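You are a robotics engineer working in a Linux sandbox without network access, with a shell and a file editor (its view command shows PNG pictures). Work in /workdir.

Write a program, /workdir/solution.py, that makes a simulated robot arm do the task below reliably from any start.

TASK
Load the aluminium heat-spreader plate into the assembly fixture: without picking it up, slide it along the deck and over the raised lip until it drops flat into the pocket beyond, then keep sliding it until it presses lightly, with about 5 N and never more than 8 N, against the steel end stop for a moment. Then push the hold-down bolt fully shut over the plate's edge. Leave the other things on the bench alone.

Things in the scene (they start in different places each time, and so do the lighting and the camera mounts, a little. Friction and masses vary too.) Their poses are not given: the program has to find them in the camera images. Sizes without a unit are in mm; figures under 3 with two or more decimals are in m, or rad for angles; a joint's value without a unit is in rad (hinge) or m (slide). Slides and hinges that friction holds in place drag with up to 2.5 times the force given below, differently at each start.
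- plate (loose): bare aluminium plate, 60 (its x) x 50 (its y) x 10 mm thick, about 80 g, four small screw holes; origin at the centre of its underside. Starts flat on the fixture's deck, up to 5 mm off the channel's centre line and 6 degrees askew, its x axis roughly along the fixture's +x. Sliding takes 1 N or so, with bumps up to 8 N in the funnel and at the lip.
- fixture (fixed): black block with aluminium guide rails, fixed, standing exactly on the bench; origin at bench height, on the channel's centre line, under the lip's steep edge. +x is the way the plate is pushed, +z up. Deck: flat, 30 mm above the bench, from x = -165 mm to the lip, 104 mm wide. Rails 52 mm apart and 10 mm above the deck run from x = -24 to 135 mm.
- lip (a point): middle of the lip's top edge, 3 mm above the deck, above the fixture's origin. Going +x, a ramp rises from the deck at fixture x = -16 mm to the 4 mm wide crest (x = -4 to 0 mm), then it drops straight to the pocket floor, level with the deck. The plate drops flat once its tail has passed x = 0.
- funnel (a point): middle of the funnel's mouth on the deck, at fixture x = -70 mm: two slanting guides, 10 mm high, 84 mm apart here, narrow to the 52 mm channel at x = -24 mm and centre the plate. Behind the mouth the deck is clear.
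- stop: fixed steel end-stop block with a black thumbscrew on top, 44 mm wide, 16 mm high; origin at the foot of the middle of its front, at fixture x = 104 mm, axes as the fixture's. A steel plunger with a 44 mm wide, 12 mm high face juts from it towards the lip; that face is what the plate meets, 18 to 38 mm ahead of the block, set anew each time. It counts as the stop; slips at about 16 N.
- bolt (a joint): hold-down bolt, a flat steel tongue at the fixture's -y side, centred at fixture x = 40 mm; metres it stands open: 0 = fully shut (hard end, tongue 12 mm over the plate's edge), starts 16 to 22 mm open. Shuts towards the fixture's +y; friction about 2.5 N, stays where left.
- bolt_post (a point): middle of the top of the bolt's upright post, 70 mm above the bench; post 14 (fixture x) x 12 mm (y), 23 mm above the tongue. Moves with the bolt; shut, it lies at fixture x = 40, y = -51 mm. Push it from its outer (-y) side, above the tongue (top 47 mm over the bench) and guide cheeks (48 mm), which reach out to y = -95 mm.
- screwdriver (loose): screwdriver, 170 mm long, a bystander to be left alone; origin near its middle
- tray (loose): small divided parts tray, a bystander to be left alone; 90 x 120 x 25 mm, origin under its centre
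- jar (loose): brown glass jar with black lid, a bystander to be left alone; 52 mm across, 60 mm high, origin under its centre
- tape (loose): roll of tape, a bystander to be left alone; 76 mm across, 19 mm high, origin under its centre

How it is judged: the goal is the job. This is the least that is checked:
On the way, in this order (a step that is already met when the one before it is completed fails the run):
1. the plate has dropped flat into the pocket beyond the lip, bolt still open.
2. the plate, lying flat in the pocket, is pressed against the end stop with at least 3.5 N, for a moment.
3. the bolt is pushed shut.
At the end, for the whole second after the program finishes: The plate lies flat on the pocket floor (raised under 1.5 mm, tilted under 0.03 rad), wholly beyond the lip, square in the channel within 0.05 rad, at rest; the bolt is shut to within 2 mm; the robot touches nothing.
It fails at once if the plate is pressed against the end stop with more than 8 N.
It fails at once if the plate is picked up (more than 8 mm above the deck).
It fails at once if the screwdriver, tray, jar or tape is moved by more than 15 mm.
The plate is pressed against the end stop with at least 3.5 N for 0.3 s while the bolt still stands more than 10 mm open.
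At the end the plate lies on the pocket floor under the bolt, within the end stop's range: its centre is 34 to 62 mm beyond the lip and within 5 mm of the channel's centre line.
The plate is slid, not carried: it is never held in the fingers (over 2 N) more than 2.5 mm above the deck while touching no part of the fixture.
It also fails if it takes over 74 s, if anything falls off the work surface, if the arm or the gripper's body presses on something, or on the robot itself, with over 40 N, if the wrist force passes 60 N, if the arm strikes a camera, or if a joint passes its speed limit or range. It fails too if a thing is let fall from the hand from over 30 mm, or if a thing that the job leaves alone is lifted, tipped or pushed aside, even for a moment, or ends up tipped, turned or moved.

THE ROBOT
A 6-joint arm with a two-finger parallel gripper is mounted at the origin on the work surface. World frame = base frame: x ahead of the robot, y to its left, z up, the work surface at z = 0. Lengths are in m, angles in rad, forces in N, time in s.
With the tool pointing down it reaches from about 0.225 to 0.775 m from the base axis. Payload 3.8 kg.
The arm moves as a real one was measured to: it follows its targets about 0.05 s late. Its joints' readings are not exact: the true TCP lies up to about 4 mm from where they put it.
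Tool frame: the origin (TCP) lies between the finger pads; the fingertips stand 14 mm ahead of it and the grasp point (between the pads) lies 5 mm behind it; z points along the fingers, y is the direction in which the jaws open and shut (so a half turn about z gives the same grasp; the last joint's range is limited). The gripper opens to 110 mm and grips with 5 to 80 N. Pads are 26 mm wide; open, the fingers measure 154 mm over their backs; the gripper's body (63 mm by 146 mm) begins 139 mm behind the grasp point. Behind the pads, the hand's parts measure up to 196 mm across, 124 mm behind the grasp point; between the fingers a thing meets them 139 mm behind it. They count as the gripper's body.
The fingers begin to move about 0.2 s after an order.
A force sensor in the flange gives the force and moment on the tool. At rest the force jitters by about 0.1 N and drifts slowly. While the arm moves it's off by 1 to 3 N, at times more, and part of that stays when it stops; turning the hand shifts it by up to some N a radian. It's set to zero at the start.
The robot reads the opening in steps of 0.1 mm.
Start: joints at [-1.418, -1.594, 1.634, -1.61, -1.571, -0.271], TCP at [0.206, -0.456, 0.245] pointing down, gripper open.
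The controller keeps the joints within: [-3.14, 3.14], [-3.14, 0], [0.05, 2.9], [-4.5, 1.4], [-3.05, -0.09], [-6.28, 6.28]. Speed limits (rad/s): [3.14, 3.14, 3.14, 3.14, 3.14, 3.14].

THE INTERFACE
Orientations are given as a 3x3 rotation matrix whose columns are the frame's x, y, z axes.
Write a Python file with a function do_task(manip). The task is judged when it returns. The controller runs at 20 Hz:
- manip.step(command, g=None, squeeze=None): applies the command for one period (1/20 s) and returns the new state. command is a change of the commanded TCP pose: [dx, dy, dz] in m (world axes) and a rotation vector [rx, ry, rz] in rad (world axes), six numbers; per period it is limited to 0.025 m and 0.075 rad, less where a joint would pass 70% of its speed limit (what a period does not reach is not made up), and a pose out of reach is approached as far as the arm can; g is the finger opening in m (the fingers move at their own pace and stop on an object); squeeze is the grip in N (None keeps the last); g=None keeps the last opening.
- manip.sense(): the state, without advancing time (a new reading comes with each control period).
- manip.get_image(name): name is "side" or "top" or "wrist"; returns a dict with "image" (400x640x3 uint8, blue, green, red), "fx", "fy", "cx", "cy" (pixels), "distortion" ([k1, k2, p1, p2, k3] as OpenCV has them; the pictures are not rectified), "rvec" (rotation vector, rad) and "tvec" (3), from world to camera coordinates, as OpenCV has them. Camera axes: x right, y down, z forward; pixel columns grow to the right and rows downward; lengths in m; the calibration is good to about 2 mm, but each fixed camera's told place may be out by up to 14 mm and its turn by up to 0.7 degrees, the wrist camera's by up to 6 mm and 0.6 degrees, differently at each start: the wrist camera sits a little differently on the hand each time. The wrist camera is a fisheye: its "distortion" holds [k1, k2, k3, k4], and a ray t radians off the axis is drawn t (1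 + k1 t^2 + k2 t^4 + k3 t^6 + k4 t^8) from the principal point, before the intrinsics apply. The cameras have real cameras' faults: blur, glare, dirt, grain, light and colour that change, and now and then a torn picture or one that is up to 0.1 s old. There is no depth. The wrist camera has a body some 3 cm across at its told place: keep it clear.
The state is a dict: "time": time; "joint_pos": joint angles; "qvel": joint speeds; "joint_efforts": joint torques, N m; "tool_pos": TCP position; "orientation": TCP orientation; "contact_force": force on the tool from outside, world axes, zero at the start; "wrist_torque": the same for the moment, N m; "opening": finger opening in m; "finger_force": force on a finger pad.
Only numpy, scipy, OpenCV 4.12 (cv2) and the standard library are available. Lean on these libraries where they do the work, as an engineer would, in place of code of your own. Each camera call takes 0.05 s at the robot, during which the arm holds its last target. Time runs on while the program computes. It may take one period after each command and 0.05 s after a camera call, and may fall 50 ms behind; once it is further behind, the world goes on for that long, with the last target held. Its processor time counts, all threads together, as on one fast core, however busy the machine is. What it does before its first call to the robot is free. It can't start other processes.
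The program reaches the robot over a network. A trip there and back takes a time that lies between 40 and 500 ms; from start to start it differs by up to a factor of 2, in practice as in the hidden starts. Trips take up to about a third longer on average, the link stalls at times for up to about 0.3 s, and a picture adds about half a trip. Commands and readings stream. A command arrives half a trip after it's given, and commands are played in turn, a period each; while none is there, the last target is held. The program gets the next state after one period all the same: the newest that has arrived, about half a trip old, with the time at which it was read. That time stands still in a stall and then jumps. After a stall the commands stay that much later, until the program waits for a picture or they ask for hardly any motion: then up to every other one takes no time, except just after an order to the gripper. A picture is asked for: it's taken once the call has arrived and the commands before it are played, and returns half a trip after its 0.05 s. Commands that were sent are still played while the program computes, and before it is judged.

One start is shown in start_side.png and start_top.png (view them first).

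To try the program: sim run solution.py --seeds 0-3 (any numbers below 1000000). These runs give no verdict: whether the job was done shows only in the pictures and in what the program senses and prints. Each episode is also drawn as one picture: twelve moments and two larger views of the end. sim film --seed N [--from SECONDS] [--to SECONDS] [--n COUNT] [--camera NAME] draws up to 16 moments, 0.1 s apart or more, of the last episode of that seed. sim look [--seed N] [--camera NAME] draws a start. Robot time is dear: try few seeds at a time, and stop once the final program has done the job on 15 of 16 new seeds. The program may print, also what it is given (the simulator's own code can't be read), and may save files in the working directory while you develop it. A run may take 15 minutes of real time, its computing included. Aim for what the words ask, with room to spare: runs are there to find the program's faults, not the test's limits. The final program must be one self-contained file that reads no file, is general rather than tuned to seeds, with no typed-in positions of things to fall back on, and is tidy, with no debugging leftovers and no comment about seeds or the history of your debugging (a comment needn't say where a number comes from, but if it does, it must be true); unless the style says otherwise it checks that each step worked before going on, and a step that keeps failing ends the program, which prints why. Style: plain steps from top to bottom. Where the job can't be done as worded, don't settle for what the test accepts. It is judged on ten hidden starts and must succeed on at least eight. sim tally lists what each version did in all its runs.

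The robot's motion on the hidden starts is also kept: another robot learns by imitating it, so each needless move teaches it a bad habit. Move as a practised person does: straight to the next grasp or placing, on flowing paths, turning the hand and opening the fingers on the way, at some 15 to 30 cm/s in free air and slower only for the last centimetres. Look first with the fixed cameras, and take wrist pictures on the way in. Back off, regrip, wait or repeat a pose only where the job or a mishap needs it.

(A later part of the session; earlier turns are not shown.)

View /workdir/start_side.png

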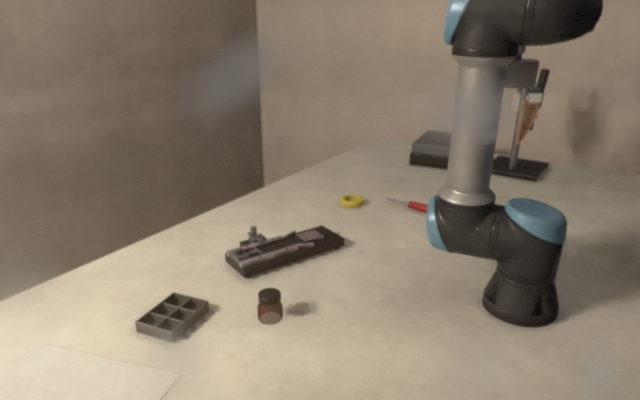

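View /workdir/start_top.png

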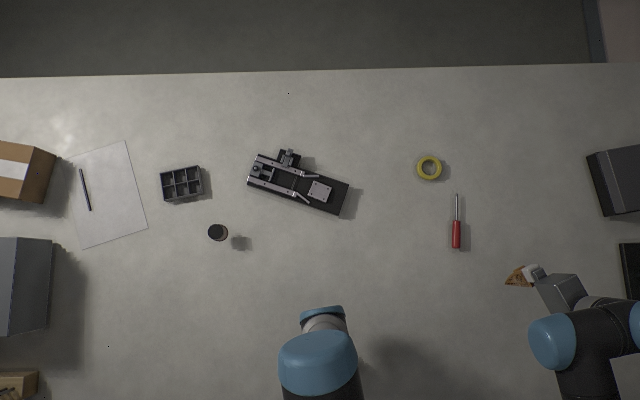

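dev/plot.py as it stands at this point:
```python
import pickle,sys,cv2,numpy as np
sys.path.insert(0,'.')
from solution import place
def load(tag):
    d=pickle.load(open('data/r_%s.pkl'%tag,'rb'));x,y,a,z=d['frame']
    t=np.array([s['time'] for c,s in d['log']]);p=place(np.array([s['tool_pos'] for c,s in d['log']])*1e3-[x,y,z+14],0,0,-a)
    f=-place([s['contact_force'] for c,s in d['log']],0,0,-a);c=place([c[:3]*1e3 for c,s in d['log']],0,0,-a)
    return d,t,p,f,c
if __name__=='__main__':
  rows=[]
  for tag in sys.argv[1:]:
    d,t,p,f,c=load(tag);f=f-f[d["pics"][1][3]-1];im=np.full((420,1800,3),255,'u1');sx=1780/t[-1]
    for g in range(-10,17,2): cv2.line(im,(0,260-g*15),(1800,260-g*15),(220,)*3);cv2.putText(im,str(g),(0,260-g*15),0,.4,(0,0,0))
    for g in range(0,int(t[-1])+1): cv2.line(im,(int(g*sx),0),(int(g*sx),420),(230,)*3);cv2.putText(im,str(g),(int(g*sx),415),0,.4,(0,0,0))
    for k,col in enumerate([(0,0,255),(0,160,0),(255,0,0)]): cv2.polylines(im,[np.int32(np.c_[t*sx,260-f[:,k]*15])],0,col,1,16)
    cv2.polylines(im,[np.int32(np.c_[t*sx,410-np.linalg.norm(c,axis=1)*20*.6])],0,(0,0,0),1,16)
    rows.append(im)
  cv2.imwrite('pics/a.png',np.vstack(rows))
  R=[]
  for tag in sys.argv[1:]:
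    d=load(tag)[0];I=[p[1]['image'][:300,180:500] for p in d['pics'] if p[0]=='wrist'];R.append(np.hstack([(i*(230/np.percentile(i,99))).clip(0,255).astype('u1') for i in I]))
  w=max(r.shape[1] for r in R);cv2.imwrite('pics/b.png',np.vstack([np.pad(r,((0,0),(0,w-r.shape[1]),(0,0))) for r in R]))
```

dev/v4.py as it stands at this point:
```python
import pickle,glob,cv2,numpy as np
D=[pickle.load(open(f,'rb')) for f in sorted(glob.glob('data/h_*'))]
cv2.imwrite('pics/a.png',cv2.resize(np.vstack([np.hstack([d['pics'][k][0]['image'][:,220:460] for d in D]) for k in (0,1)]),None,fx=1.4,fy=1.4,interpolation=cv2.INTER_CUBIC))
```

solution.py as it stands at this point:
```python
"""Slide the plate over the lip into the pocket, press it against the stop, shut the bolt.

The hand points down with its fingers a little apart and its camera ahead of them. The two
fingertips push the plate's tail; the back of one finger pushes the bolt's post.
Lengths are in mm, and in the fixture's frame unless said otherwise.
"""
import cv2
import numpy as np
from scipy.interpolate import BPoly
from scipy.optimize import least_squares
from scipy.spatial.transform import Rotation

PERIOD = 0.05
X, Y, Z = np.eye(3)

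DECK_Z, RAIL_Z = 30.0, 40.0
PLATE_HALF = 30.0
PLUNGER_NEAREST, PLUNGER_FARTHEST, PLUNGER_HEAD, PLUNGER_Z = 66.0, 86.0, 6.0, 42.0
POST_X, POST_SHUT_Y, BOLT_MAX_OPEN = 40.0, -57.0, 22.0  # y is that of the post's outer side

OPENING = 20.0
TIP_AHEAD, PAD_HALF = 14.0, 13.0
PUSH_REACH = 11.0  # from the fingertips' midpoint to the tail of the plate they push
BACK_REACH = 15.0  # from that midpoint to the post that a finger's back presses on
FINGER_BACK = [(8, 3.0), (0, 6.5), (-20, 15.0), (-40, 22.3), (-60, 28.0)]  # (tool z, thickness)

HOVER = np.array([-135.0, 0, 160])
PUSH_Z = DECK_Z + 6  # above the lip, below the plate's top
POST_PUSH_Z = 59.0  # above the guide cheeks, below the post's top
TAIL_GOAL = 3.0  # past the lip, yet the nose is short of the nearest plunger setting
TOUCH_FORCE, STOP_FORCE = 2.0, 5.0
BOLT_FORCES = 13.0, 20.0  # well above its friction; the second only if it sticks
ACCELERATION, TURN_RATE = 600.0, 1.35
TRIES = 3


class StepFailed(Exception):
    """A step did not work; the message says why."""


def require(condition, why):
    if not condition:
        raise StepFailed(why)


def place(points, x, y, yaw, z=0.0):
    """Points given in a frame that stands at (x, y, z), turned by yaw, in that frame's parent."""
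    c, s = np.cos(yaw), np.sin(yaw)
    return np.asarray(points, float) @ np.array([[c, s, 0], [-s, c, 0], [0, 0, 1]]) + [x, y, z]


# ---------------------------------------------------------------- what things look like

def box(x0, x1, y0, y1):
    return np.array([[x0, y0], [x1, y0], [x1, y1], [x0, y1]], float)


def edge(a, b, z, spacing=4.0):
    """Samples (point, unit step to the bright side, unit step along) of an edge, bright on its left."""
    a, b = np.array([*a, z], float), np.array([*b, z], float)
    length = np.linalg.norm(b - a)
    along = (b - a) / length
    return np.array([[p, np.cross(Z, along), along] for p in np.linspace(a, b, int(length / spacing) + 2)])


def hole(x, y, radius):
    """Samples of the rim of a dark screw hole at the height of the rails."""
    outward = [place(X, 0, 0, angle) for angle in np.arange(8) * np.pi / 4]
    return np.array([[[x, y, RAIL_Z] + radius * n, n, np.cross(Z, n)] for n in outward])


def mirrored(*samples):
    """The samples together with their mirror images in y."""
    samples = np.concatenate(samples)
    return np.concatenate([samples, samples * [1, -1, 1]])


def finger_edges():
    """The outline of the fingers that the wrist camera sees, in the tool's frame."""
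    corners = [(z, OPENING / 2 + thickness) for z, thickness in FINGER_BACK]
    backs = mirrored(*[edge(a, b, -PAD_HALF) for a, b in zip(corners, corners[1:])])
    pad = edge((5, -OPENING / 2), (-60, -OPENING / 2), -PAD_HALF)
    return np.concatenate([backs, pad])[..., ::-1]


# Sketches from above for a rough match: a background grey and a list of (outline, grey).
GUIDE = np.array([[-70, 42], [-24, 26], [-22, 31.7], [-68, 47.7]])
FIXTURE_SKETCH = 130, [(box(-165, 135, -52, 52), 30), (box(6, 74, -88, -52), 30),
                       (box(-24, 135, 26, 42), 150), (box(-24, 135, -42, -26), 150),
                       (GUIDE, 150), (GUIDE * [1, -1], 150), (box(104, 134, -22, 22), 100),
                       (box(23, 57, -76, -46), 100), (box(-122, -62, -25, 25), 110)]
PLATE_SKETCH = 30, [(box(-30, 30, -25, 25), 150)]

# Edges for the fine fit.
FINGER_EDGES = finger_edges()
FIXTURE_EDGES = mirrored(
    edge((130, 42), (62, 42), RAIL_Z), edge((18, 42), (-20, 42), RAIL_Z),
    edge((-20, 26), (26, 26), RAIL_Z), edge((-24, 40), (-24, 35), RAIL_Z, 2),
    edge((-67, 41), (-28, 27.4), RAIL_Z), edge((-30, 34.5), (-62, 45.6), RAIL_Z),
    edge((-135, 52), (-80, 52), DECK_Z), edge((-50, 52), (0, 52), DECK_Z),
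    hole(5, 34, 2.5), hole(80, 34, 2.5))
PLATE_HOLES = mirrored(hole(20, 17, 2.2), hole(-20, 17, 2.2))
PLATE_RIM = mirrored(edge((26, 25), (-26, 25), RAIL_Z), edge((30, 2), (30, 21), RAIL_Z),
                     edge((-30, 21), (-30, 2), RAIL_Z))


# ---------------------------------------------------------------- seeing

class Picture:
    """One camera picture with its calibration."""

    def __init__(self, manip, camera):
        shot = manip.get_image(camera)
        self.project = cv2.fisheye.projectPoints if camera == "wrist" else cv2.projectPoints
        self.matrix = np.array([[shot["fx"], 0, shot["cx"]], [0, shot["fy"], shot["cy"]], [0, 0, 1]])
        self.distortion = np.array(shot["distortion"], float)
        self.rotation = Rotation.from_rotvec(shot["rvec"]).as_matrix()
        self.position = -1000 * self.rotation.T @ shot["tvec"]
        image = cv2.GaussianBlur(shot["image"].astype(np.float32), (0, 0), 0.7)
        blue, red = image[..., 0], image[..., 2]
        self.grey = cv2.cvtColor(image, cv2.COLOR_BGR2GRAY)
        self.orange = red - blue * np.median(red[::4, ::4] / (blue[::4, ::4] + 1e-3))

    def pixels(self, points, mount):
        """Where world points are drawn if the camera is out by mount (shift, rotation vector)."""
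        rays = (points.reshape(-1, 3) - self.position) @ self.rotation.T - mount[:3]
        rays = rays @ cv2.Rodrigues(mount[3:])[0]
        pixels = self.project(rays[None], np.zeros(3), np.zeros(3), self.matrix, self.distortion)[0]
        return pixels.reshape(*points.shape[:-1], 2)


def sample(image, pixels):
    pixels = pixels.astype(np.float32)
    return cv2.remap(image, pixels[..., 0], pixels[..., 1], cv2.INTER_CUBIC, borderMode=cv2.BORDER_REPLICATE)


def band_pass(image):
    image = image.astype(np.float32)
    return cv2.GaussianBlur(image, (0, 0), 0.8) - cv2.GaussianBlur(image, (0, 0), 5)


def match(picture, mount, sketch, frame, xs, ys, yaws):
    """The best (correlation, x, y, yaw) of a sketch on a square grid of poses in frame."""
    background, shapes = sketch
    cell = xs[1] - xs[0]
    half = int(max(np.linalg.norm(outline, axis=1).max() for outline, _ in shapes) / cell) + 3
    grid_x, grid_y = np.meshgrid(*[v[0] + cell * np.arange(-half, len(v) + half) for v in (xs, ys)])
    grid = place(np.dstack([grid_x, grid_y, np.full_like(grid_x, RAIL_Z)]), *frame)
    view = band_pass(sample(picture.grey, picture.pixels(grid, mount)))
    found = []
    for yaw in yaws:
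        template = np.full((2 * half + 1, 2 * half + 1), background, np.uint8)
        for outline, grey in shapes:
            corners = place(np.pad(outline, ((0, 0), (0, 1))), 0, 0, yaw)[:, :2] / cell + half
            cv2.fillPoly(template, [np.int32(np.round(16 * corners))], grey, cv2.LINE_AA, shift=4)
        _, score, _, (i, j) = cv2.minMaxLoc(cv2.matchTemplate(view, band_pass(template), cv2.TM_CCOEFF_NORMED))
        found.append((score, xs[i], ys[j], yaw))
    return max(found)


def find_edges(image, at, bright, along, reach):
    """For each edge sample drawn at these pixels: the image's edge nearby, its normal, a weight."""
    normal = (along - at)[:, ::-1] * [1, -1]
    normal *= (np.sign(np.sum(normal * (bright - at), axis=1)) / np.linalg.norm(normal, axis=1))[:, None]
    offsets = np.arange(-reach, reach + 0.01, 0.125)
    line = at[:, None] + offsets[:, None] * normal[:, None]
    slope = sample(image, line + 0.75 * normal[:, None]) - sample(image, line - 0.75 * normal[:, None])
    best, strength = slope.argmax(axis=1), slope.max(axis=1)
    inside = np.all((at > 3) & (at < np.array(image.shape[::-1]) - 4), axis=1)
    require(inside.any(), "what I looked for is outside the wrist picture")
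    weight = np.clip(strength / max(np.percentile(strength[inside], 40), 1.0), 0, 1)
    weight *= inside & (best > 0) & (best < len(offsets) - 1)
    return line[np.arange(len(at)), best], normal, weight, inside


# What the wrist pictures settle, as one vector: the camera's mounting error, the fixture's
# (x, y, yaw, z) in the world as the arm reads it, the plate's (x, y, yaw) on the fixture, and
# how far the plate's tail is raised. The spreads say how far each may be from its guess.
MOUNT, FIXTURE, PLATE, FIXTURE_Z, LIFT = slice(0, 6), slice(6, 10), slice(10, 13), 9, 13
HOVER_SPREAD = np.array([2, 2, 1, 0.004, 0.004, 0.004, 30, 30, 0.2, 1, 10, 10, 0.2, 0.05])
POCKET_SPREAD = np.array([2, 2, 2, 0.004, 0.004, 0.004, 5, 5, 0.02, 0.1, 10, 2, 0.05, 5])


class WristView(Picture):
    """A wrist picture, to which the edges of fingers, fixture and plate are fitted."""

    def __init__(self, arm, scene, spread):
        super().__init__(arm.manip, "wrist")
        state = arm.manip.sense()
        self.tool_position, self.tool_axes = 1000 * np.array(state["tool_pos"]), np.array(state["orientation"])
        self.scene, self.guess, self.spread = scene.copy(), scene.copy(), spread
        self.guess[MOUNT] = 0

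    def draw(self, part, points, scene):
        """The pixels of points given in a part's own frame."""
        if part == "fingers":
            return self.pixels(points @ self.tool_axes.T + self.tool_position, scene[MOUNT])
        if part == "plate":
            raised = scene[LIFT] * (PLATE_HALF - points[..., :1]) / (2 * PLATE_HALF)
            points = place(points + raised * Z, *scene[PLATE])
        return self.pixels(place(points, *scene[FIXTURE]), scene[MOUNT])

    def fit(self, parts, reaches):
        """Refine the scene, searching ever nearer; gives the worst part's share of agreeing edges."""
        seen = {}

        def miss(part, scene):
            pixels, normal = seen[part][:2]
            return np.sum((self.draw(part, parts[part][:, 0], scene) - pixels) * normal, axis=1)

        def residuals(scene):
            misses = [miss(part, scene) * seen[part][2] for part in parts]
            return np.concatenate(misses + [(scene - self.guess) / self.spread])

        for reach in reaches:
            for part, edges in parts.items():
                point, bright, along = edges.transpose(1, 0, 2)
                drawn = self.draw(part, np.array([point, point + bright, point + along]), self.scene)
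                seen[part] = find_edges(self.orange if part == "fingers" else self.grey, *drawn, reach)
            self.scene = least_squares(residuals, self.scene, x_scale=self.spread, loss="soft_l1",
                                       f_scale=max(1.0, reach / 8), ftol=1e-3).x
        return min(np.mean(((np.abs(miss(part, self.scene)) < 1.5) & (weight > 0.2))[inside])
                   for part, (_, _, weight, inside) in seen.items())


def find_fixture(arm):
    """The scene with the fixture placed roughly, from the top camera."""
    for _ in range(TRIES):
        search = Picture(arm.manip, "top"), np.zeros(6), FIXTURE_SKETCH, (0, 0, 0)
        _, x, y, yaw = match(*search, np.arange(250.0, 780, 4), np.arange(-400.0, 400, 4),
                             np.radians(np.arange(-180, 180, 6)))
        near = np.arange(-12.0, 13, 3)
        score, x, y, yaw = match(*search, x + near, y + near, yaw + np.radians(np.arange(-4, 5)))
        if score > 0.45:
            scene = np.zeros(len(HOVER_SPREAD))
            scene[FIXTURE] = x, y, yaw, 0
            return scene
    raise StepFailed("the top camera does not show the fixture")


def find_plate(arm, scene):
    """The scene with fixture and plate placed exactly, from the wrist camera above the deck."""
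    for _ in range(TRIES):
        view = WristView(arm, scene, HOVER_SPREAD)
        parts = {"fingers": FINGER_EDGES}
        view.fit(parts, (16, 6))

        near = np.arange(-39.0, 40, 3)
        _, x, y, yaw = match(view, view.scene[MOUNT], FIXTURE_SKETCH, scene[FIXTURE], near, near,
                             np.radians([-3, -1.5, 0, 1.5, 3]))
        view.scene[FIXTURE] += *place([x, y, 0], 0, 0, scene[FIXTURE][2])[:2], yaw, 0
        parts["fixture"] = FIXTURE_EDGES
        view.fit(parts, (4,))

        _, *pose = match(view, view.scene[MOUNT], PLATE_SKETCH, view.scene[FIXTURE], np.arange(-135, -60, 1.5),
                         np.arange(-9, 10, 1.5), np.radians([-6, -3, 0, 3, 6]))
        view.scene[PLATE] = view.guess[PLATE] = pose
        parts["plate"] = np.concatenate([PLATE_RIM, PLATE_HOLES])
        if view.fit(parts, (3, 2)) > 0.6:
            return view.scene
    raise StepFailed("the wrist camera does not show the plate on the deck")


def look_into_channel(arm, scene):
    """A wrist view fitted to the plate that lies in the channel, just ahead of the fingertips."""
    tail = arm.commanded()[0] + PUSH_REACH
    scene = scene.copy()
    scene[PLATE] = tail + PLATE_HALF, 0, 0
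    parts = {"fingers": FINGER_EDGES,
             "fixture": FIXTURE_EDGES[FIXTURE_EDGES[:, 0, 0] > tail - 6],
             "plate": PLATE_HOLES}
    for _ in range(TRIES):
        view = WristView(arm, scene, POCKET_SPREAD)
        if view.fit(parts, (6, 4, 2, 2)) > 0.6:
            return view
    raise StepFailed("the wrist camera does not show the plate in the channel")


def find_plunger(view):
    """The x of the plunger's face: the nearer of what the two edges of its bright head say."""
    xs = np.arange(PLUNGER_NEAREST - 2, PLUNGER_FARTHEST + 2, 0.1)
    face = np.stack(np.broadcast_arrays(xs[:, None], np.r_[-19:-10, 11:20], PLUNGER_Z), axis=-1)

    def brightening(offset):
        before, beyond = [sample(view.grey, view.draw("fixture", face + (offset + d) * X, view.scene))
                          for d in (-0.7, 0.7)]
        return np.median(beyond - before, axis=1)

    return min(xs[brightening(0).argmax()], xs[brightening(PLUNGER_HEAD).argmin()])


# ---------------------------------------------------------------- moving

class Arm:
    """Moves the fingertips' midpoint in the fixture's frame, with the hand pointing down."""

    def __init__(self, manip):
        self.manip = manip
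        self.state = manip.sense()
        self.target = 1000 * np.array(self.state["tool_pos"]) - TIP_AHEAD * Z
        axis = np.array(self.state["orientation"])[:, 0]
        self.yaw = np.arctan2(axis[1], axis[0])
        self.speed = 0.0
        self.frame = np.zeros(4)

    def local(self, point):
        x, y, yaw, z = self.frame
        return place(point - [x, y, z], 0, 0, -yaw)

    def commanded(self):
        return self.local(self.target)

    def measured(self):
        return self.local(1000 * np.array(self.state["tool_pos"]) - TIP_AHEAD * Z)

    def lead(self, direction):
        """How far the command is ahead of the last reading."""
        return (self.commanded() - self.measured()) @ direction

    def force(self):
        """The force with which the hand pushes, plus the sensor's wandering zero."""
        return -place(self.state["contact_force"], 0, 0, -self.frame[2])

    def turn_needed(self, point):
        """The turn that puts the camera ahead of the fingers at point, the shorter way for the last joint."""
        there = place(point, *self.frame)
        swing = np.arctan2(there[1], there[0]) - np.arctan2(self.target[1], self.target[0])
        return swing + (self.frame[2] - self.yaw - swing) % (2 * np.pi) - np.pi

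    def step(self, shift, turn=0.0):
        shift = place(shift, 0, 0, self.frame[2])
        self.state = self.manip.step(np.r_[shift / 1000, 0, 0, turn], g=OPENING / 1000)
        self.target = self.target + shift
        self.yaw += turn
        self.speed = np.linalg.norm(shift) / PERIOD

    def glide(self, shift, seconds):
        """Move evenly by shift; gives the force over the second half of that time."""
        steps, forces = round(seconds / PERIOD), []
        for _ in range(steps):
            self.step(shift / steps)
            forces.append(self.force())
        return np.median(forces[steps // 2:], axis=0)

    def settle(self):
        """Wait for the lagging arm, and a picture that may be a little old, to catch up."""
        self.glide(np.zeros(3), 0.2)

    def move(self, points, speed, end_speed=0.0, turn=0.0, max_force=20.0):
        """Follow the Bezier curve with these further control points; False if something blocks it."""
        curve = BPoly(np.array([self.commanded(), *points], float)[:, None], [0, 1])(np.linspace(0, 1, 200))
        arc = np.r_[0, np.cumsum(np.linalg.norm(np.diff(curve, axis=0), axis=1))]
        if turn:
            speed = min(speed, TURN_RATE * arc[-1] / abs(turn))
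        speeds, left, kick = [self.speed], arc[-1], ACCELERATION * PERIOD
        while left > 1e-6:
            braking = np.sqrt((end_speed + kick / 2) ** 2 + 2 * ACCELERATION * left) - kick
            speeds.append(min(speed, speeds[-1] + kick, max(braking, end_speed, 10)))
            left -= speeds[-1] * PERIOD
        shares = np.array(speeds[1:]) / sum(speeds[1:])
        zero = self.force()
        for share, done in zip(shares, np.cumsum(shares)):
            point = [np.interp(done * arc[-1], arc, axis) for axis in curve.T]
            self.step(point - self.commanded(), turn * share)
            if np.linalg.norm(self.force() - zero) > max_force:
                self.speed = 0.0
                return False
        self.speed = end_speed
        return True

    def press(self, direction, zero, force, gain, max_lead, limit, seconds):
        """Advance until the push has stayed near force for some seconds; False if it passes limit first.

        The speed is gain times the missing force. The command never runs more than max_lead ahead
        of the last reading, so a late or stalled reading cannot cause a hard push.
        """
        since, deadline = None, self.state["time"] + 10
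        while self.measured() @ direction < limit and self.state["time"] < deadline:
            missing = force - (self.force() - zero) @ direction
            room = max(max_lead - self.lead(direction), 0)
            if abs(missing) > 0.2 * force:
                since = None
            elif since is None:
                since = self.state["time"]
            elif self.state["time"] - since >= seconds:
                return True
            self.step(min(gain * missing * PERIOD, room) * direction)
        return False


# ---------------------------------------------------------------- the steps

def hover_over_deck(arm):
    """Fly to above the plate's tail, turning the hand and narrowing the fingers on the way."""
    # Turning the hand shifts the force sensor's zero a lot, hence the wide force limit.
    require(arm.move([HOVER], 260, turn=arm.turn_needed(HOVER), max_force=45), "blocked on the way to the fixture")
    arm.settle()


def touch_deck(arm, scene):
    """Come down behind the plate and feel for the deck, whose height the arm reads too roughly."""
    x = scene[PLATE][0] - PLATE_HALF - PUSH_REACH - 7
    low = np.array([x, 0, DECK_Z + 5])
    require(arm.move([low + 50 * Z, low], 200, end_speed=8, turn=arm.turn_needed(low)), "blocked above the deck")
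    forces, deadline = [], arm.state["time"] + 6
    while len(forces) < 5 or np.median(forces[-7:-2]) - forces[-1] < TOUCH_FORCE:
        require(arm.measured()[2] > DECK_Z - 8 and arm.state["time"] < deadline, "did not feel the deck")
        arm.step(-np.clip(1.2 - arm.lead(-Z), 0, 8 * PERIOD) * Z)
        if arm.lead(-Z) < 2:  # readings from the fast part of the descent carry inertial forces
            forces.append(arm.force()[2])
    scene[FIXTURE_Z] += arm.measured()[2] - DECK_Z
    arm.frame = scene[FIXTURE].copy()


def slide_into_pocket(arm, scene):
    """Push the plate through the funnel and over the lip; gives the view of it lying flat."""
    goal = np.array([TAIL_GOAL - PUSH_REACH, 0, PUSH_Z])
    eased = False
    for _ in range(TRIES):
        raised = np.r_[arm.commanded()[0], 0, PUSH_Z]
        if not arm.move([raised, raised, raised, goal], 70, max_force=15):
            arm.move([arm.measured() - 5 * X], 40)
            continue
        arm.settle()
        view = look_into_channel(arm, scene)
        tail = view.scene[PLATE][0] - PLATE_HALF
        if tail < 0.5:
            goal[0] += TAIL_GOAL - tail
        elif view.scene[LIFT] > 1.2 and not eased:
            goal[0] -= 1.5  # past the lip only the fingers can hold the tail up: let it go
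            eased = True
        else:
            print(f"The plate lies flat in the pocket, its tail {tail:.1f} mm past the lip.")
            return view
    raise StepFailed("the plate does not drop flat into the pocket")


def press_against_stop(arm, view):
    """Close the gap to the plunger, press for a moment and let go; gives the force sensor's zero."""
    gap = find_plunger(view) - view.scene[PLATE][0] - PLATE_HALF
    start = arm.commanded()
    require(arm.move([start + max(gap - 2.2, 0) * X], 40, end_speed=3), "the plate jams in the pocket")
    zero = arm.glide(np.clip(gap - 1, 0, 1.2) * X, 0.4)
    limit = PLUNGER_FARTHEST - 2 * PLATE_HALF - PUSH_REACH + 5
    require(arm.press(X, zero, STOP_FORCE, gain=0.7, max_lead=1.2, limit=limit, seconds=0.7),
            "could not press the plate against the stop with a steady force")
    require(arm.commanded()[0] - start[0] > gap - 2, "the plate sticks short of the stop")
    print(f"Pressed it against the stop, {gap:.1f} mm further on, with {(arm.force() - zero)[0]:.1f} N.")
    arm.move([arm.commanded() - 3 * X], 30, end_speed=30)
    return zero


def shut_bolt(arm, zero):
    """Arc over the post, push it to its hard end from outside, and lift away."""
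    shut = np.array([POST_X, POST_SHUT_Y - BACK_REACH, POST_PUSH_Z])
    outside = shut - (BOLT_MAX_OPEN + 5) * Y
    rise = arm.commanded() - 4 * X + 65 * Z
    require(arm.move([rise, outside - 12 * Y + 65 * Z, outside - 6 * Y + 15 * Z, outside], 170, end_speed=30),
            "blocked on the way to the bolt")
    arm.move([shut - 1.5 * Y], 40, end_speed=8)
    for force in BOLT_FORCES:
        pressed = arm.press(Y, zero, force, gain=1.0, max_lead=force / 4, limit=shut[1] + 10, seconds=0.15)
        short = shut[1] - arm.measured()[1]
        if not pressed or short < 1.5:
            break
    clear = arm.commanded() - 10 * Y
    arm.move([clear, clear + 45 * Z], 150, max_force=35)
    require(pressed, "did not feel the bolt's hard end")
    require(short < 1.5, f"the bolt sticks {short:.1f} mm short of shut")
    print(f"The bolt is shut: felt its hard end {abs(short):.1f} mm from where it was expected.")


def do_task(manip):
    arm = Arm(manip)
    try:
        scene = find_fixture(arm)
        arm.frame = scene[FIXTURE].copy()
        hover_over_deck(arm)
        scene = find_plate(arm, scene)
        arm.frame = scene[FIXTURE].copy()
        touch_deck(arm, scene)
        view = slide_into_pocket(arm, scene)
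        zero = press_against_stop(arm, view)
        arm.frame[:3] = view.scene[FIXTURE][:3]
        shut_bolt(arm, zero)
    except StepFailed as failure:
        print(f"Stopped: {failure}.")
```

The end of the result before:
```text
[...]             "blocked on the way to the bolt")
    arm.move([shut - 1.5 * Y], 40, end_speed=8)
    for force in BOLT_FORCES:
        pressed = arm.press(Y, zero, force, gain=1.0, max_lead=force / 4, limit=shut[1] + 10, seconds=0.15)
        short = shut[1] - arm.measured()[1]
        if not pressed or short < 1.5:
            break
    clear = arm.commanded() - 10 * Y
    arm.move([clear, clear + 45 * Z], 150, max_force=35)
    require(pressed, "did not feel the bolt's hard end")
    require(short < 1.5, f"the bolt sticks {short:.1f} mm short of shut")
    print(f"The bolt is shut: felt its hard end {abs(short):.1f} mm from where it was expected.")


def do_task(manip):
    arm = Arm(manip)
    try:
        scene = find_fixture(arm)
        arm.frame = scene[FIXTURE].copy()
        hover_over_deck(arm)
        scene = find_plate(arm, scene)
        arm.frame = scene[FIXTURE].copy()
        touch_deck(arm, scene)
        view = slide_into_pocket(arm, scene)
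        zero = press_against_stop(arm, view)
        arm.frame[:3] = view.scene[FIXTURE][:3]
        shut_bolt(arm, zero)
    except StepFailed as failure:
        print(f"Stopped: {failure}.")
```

```bash
cd /workdir; sed -i 's/(BOLT_MAX_OPEN + 5)/(BOLT_MAX_OPEN + 7)/; s/"what I looked for is outside the wrist picture"/"the fixture is outside the wrist picture"/; s/the image.s edge nearby, its normal, a weight\./the edge nearby, its normal, a weight, whether in view./' solution.py; sim run solution.py --seeds 100-107
```

```text
seed 100: ran (14.92 s, 0.16 s of it while the program computed)
  peaks (forces smoothed over 0.04 s; joint_speed as a share of its limit): {'wrist_N': 12.15, 'joint_speed': 0.25}
  printed:
    The plate lies flat in the pocket, its tail 4.3 mm past the lip.
    Pressed it against the stop, 15.3 mm further on, with 4.9 N.
    The bolt is shut: felt its hard end 0.5 mm from where it was expected.
seed 101: ran (15.43 s, 0.12 s of it while the program computed)
  peaks (forces smoothed over 0.04 s; joint_speed as a share of its limit): {'wrist_N': 11.98, 'joint_speed': 0.29}
  printed:
    The plate lies flat in the pocket, its tail 3.8 mm past the lip.
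    Pressed it against the stop, 21.6 mm further on, with 5.0 N.
    The bolt is shut: felt its hard end 0.4 mm from where it was expected.
seed 102: ran (14.72 s, 0.12 s of it while the program computed)
  peaks (forces smoothed over 0.04 s; joint_speed as a share of its limit): {'wrist_N': 12.48, 'joint_speed': 0.29}
  printed:
    The plate lies flat in the pocket, its tail 3.1 mm past the lip.
    Pressed it against the stop, 23.1 mm further on, with 5.0 N.
    The bolt is shut: felt its hard end 0.3 mm from where it was expected.
seed 103: ran (15.46 s, 0.13 s of it while the program computed)
  peaks (forces smoothed over 0.04 s; joint_speed as a share of its limit): {'wrist_N': 12.51, 'joint_speed': 0.3}
  printed:
    The plate lies flat in the pocket, its tail 2.4 mm past the lip.
    Pressed it against the stop, 17.4 mm further on, with 4.9 N.
    The bolt is shut: felt its hard end 0.1 mm from where it was expected.
seed 104: ran (15.3 s, 0.12 s of it while the program computed)
  peaks (forces smoothed over 0.04 s; joint_speed as a share of its limit): {'wrist_N': 12.27, 'joint_speed': 0.25}
  printed:
    The plate lies flat in the pocket, its tail 4.1 mm past the lip.
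    Pressed it against the stop, 14.8 mm further on, with 4.8 N.
    The bolt is shut: felt its hard end 0.3 mm from where it was expected.
seed 105: ran (15.47 s, 0.12 s of it while the program computed)
  peaks (forces smoothed over 0.04 s; joint_speed as a share of its limit): {'wrist_N': 15.03, 'joint_speed': 0.25}
  printed:
    The plate lies flat in the pocket, its tail 3.5 mm past the lip.
    Pressed it against the stop, 14.9 mm further on, with 4.9 N.
    The bolt is shut: felt its hard end 0.5 mm from where it was expected.
seed 106: ran (15.51 s, 0.13 s of it while the program computed)
  peaks (forces smoothed over 0.04 s; joint_speed as a share of its limit): {'wrist_N': 11.52, 'joint_speed': 0.29}
  printed:
    The plate lies flat in the pocket, its tail 3.8 mm past the lip.
    Pressed it against the stop, 8.7 mm further on, with 5.0 N.
    The bolt is shut: felt its hard end 0.6 mm from where it was expected.
seed 107: ran (15.1 s, 0.12 s of it while the program computed)
  peaks (forces smoothed over 0.04 s; joint_speed as a share of its limit): {'wrist_N': 12.31, 'joint_speed': 0.29}
  printed:
    The plate lies flat in the pocket, its tail 3.0 mm past the lip.
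    Pressed it against the stop, 6.3 mm further on, with 5.1 N.
    The bolt is shut: felt its hard end 0.1 mm from where it was expected.
seed 100 drawn, picture: /workdir/pics/film_33_100.png
seed 101 drawn, picture: /workdir/pics/film_33_101.png
seed 102 drawn, picture: /workdir/pics/film_33_102.png
seed 103 drawn, picture: /workdir/pics/film_33_103.png
seed 104 drawn, picture: /workdir/pics/film_33_104.png
seed 105 drawn, picture: /workdir/pics/film_33_105.png
seed 106 drawn, picture: /workdir/pics/film_33_106.png
seed 107 drawn, picture: /workdir/pics/film_33_107.png
8 run
```

```bash
cd /workdir; sim run solution.py --seeds 108-115 | grep -v drawn; cat > dev/end.py <<'E'
import cv2,glob,numpy as np
T=[]
for s in range(100,116):
    im=cv2.imread(glob.glob('pics/film_*_%d.png'%s)[0])[675+140:675+290,185:335].astype('f4')
    im=cv2.resize((255*(im/np.percentile(im,99)).clip(0,1)**.7).astype('u1'),None,fx=3,fy=3,interpolation=cv2.INTER_CUBIC);cv2.putText(im,str(s),(5,20),0,.7,(0,0,255),2);T.append(im)
cv2.imwrite('pics/a.png',np.vstack([np.hstack(T[i:i+4]) for i in range(0,16,4)]))
E
python3 dev/end.py; sim tally; sim film --seed 105 --from 5 --to 14 --n 16 --camera wrist
```

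View /workdir/pics/a.png

```text
seed 108: ran (14.79 s, 0.12 s of it while the program computed)
  peaks (forces smoothed over 0.04 s; joint_speed as a share of its limit): {'wrist_N': 11.74, 'joint_speed': 0.27}
  printed:
    The plate lies flat in the pocket, its tail 4.1 mm past the lip.
    Pressed it against the stop, 10.6 mm further on, with 4.8 N.
    The bolt is shut: felt its hard end 0.2 mm from where it was expected.
seed 109: ran (14.82 s, 0.12 s of it while the program computed)
  peaks (forces smoothed over 0.04 s; joint_speed as a share of its limit): {'wrist_N': 12.51, 'joint_speed': 0.28}
  printed:
    The plate lies flat in the pocket, its tail 4.5 mm past the lip.
    Pressed it against the stop, 12.5 mm further on, with 4.7 N.
    The bolt is shut: felt its hard end 0.8 mm from where it was expected.
seed 110: ran (15.01 s, 0.12 s of it while the program computed)
  peaks (forces smoothed over 0.04 s; joint_speed as a share of its limit): {'wrist_N': 12.39, 'joint_speed': 0.28}
  printed:
    The plate lies flat in the pocket, its tail 4.2 mm past the lip.
    Pressed it against the stop, 3.6 mm further on, with 4.9 N.
    The bolt is shut: felt its hard end 0.1 mm from where it was expected.
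seed 111: ran (15.33 s, 0.12 s of it while the program computed)
  peaks (forces smoothed over 0.04 s; joint_speed as a share of its limit): {'wrist_N': 12.53, 'joint_speed': 0.31}
  printed:
    The plate lies flat in the pocket, its tail 3.7 mm past the lip.
    Pressed it against the stop, 7.1 mm further on, with 5.0 N.
    The bolt is shut: felt its hard end 0.4 mm from where it was expected.
seed 112: ran (15.25 s, 0.12 s of it while the program computed)
  peaks (forces smoothed over 0.04 s; joint_speed as a share of its limit): {'wrist_N': 12.47, 'joint_speed': 0.26}
  printed:
    The plate lies flat in the pocket, its tail 3.8 mm past the lip.
    Pressed it against the stop, 8.4 mm further on, with 4.9 N.
    The bolt is shut: felt its hard end 0.5 mm from where it was expected.
seed 113: ran (15.05 s, 0.12 s of it while the program computed)
  peaks (forces smoothed over 0.04 s; joint_speed as a share of its limit): {'wrist_N': 12.76, 'joint_speed': 0.3}
  printed:
    The plate lies flat in the pocket, its tail 3.4 mm past the lip.
    Pressed it against the stop, 3.7 mm further on, with 4.8 N.
    The bolt is shut: felt its hard end 0.4 mm from where it was expected.
seed 114: ran (15.57 s, 0.15 s of it while the program computed)
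  peaks (forces smoothed over 0.04 s; joint_speed as a share of its limit): {'wrist_N': 12.96, 'joint_speed': 0.3}
  printed:
    The plate lies flat in the pocket, its tail 3.3 mm past the lip.
    Pressed it against the stop, 20.6 mm further on, with 4.9 N.
    The bolt is shut: felt its hard end 0.2 mm from where it was expected.
seed 115: ran (15.0 s, 0.12 s of it while the program computed)
  peaks (forces smoothed over 0.04 s; joint_speed as a share of its limit): {'wrist_N': 12.76, 'joint_speed': 0.29}
  printed:
    The plate lies flat in the pocket, its tail 3.1 mm past the lip.
    Pressed it against the stop, 6.9 mm further on, with 4.9 N.
    The bolt is shut: felt its hard end 0.0 mm from where it was expected.
8 run
version 1, dev/cap.py: 8 runs, on seeds 0-7; peak wrist force 0 N, highest fall 0 mm, largest shift of a thing to be left alone 0 mm
version 2, dev/cap2.py: 1 runs, on seeds 3; peak wrist force 1 N, highest fall 0 mm, largest shift of a thing to be left alone 0 mm
version 3, dev/cap3.py: 6 runs, on seeds 0-5; peak wrist force 3 N, highest fall 0 mm, largest shift of a thing to be left alone 0 mm
version 4, dev/t.py: 2 runs, on seeds 0-1; peak wrist force 17 N, highest fall 0 mm, largest shift of a thing to be left alone 0 mm
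version 5, dev/t.py: 4 runs, on seeds 2-5; peak wrist force 11 N, highest fall 0 mm, largest shift of a thing to be left alone 0 mm
version 6, dev/t.py: 1 runs, on seeds 6; peak wrist force 13 N, highest fall 0 mm, largest shift of a thing to be left alone 0 mm
version 7, dev/t2.py: 3 runs, on seeds 7-9; peak wrist force 15 N, highest fall 0 mm, largest shift of a thing to be left alone 0 mm
version 8, solution.py as it stands: 16 runs, on seeds 100-115; peak wrist force 15 N, highest fall 0 mm, largest shift of a thing to be left alone 0 mm
picture: /workdir/pics/part_0_105.png
```

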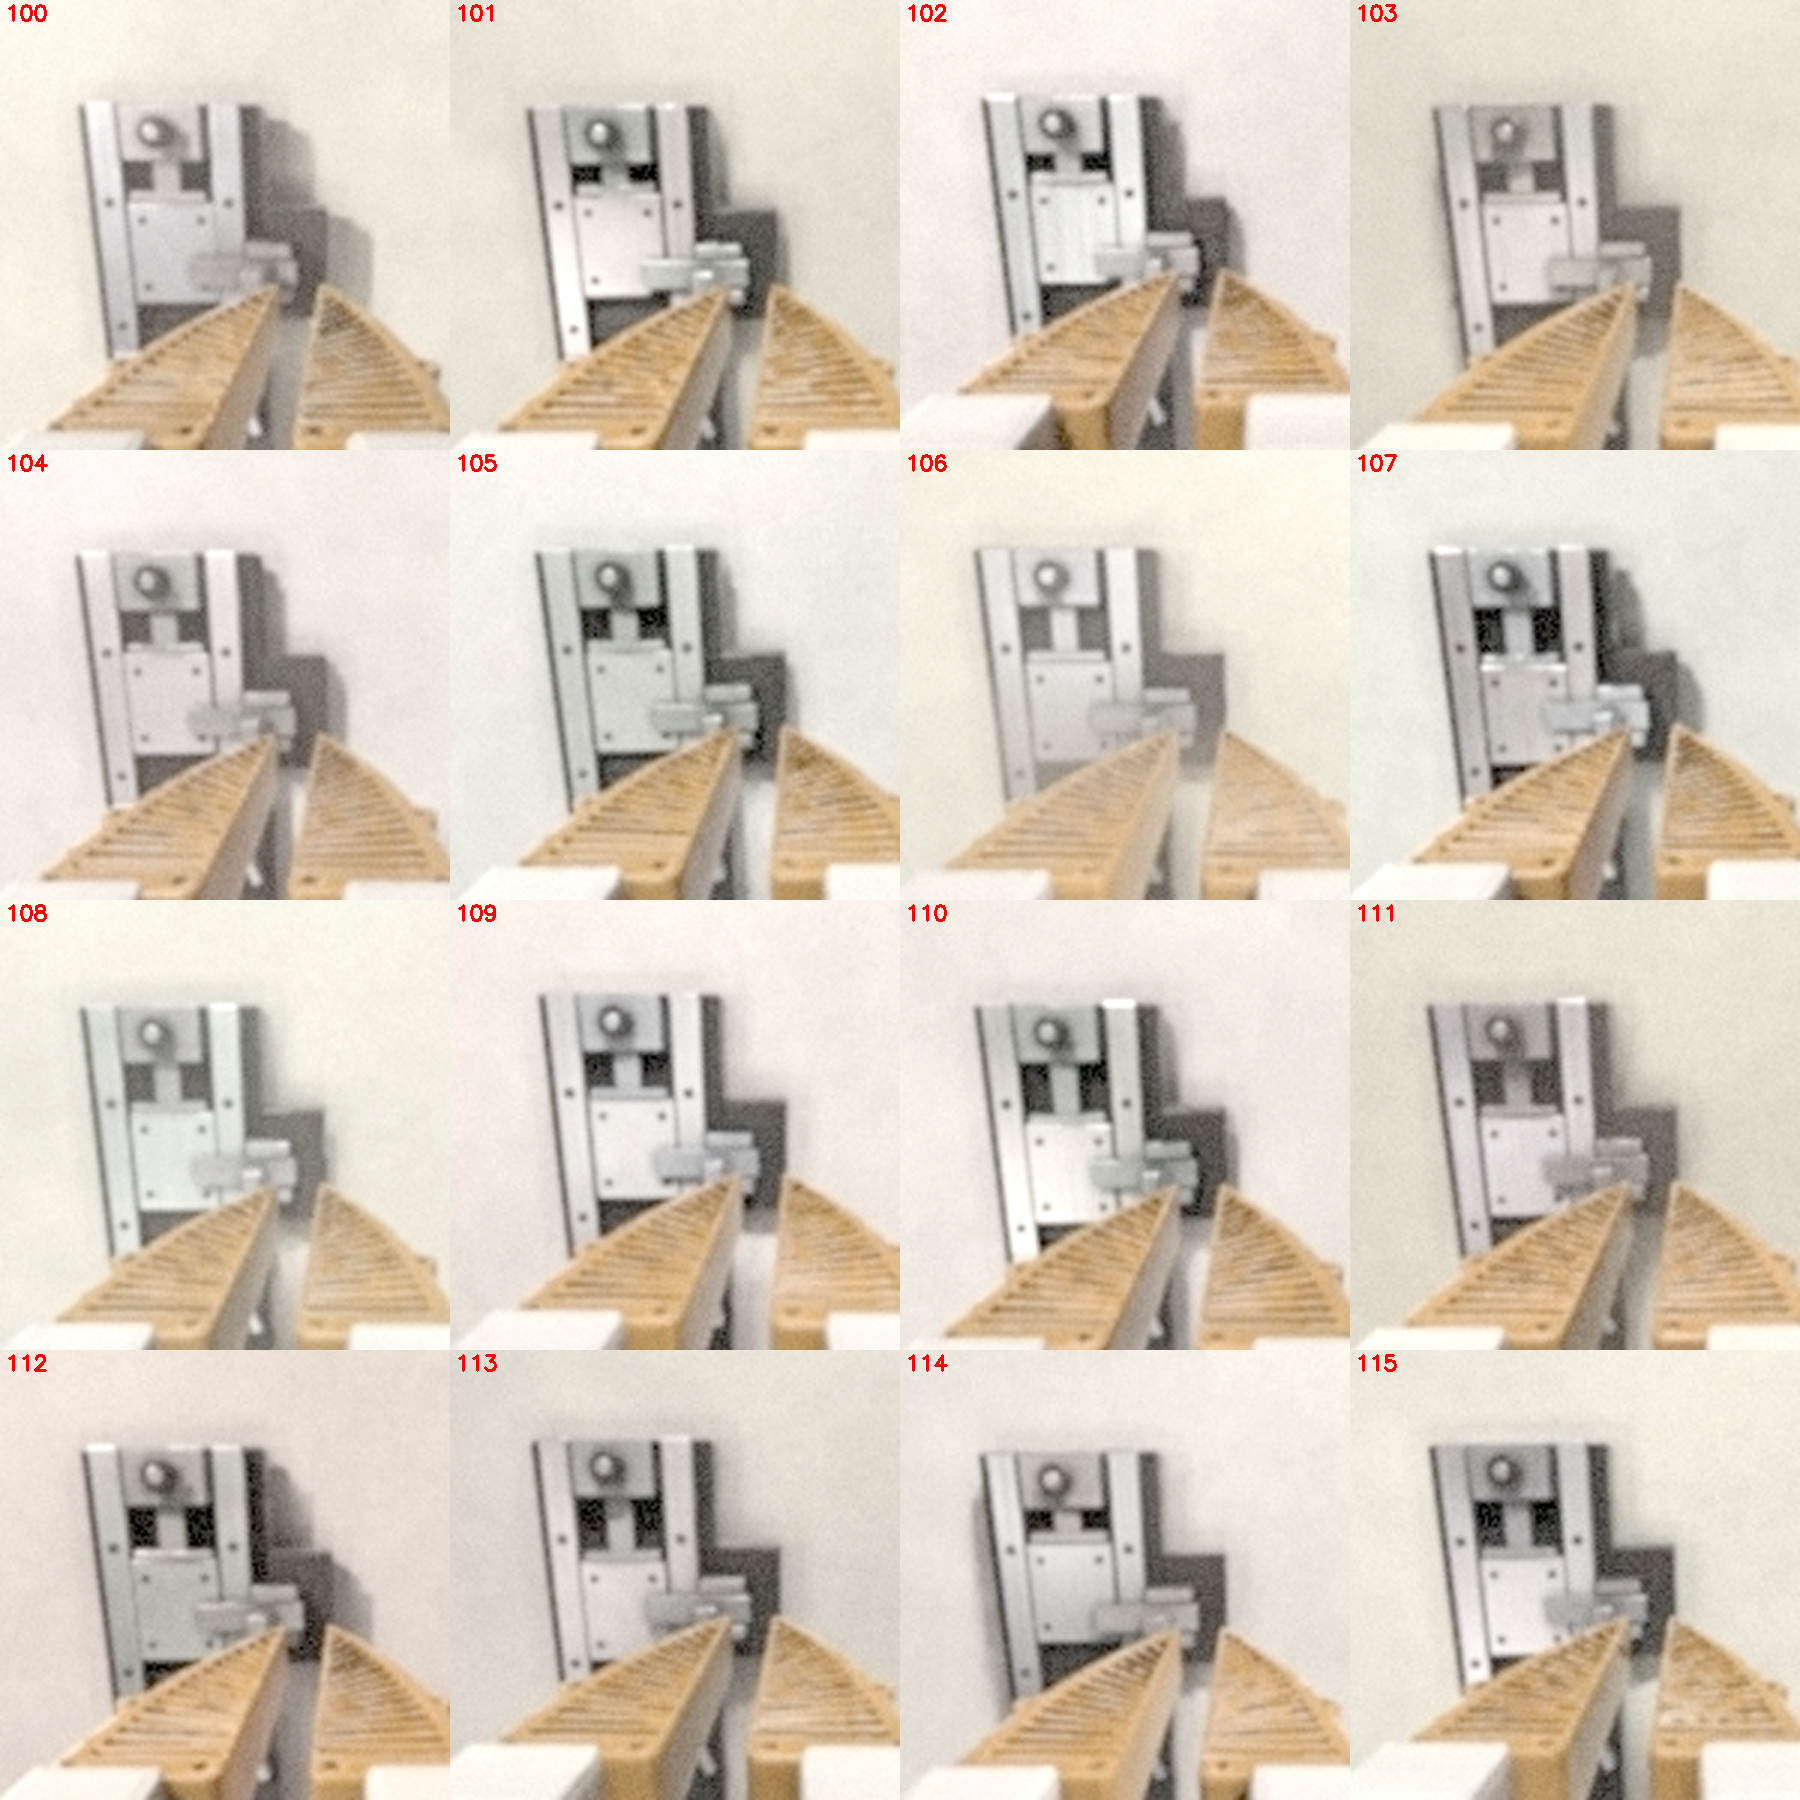

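View /workdir/pics/part_0_105.png

```bash
cd /workdir; cat > dev/n2.py <<'E'
import sys;sys.path.insert(0,'dev')
from plot import *
for tag in '44508 58292 31679 26478 35166 14347 40778 36120'.split():
    d,t,p,f,c=load(tag);j=d['pics'][-1][3];k=j+np.argmax(p[j:,2]>45);i=d['pics'][1][3]
    fx=f[j:k,0]-f[j-1,0];fz=f[i:j,2]-f[i-1,2]
    print(tag,'stop peak %.1f'%fx.max(),'above 3.5 N for %.2f s'%(.05*(fx>3.5).sum()),'deck %.1f'%fz.min(),'slide %.1f'%(f[i:j,0]-f[i-1,0]).max())
E
python3 dev/n2.py; grep -n -i -E 'dbg|seed|pickle|open\(' solution.py
```

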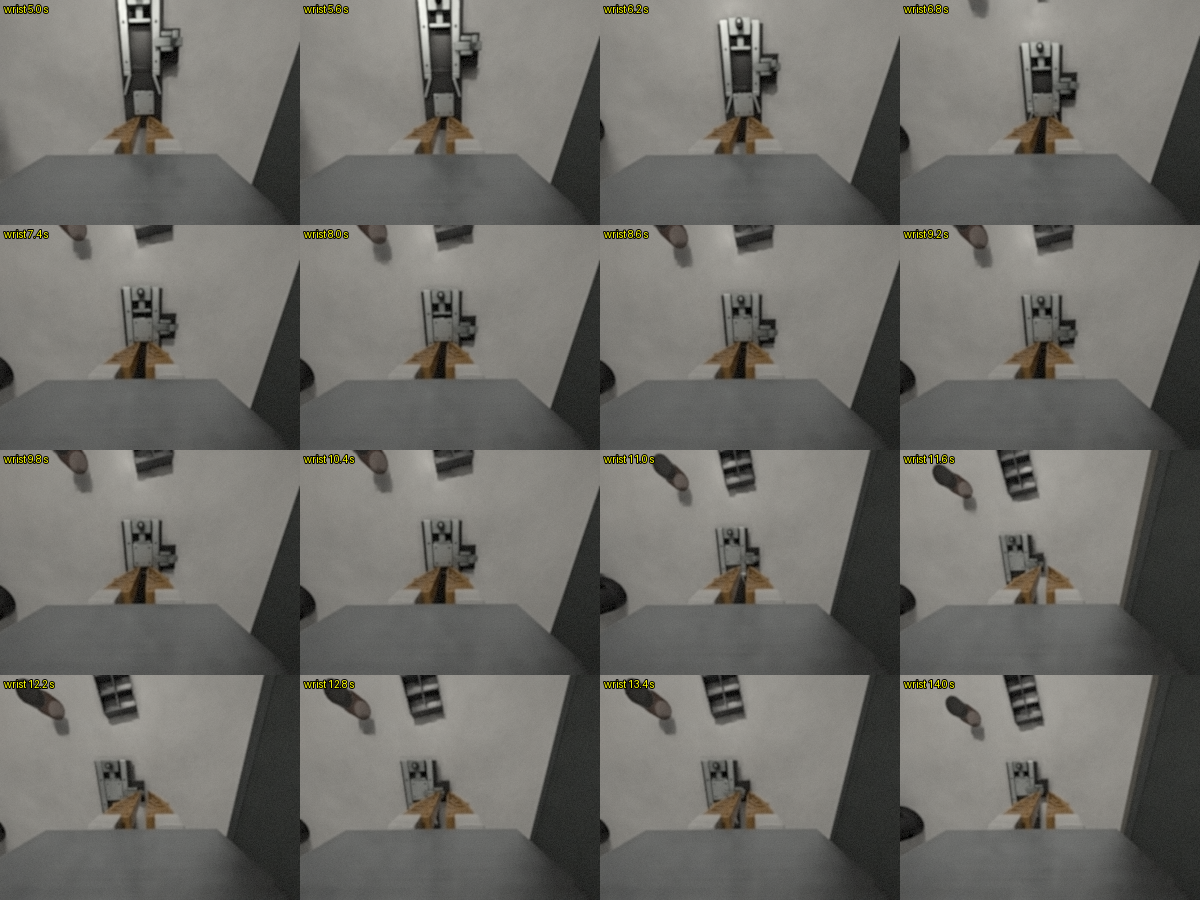

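```text
44508 stop peak 5.3 above 3.5 N for 1.10 s deck -7.6 slide 1.6
58292 stop peak 4.6 above 3.5 N for 0.85 s deck -8.6 slide 1.2
31679 stop peak 5.0 above 3.5 N for 0.95 s deck -7.5 slide 1.7
26478 stop peak 4.7 above 3.5 N for 0.90 s deck -8.2 slide 1.2
35166 stop peak 6.6 above 3.5 N for 1.30 s deck -8.5 slide 1.5
14347 stop peak 5.4 above 3.5 N for 1.00 s deck -9.0 slide 1.7
40778 stop peak 5.1 above 3.5 N for 0.95 s deck -8.3 slide 1.3
36120 stop peak 5.2 above 3.5 N for 1.15 s deck -7.4 slide 2.2
```

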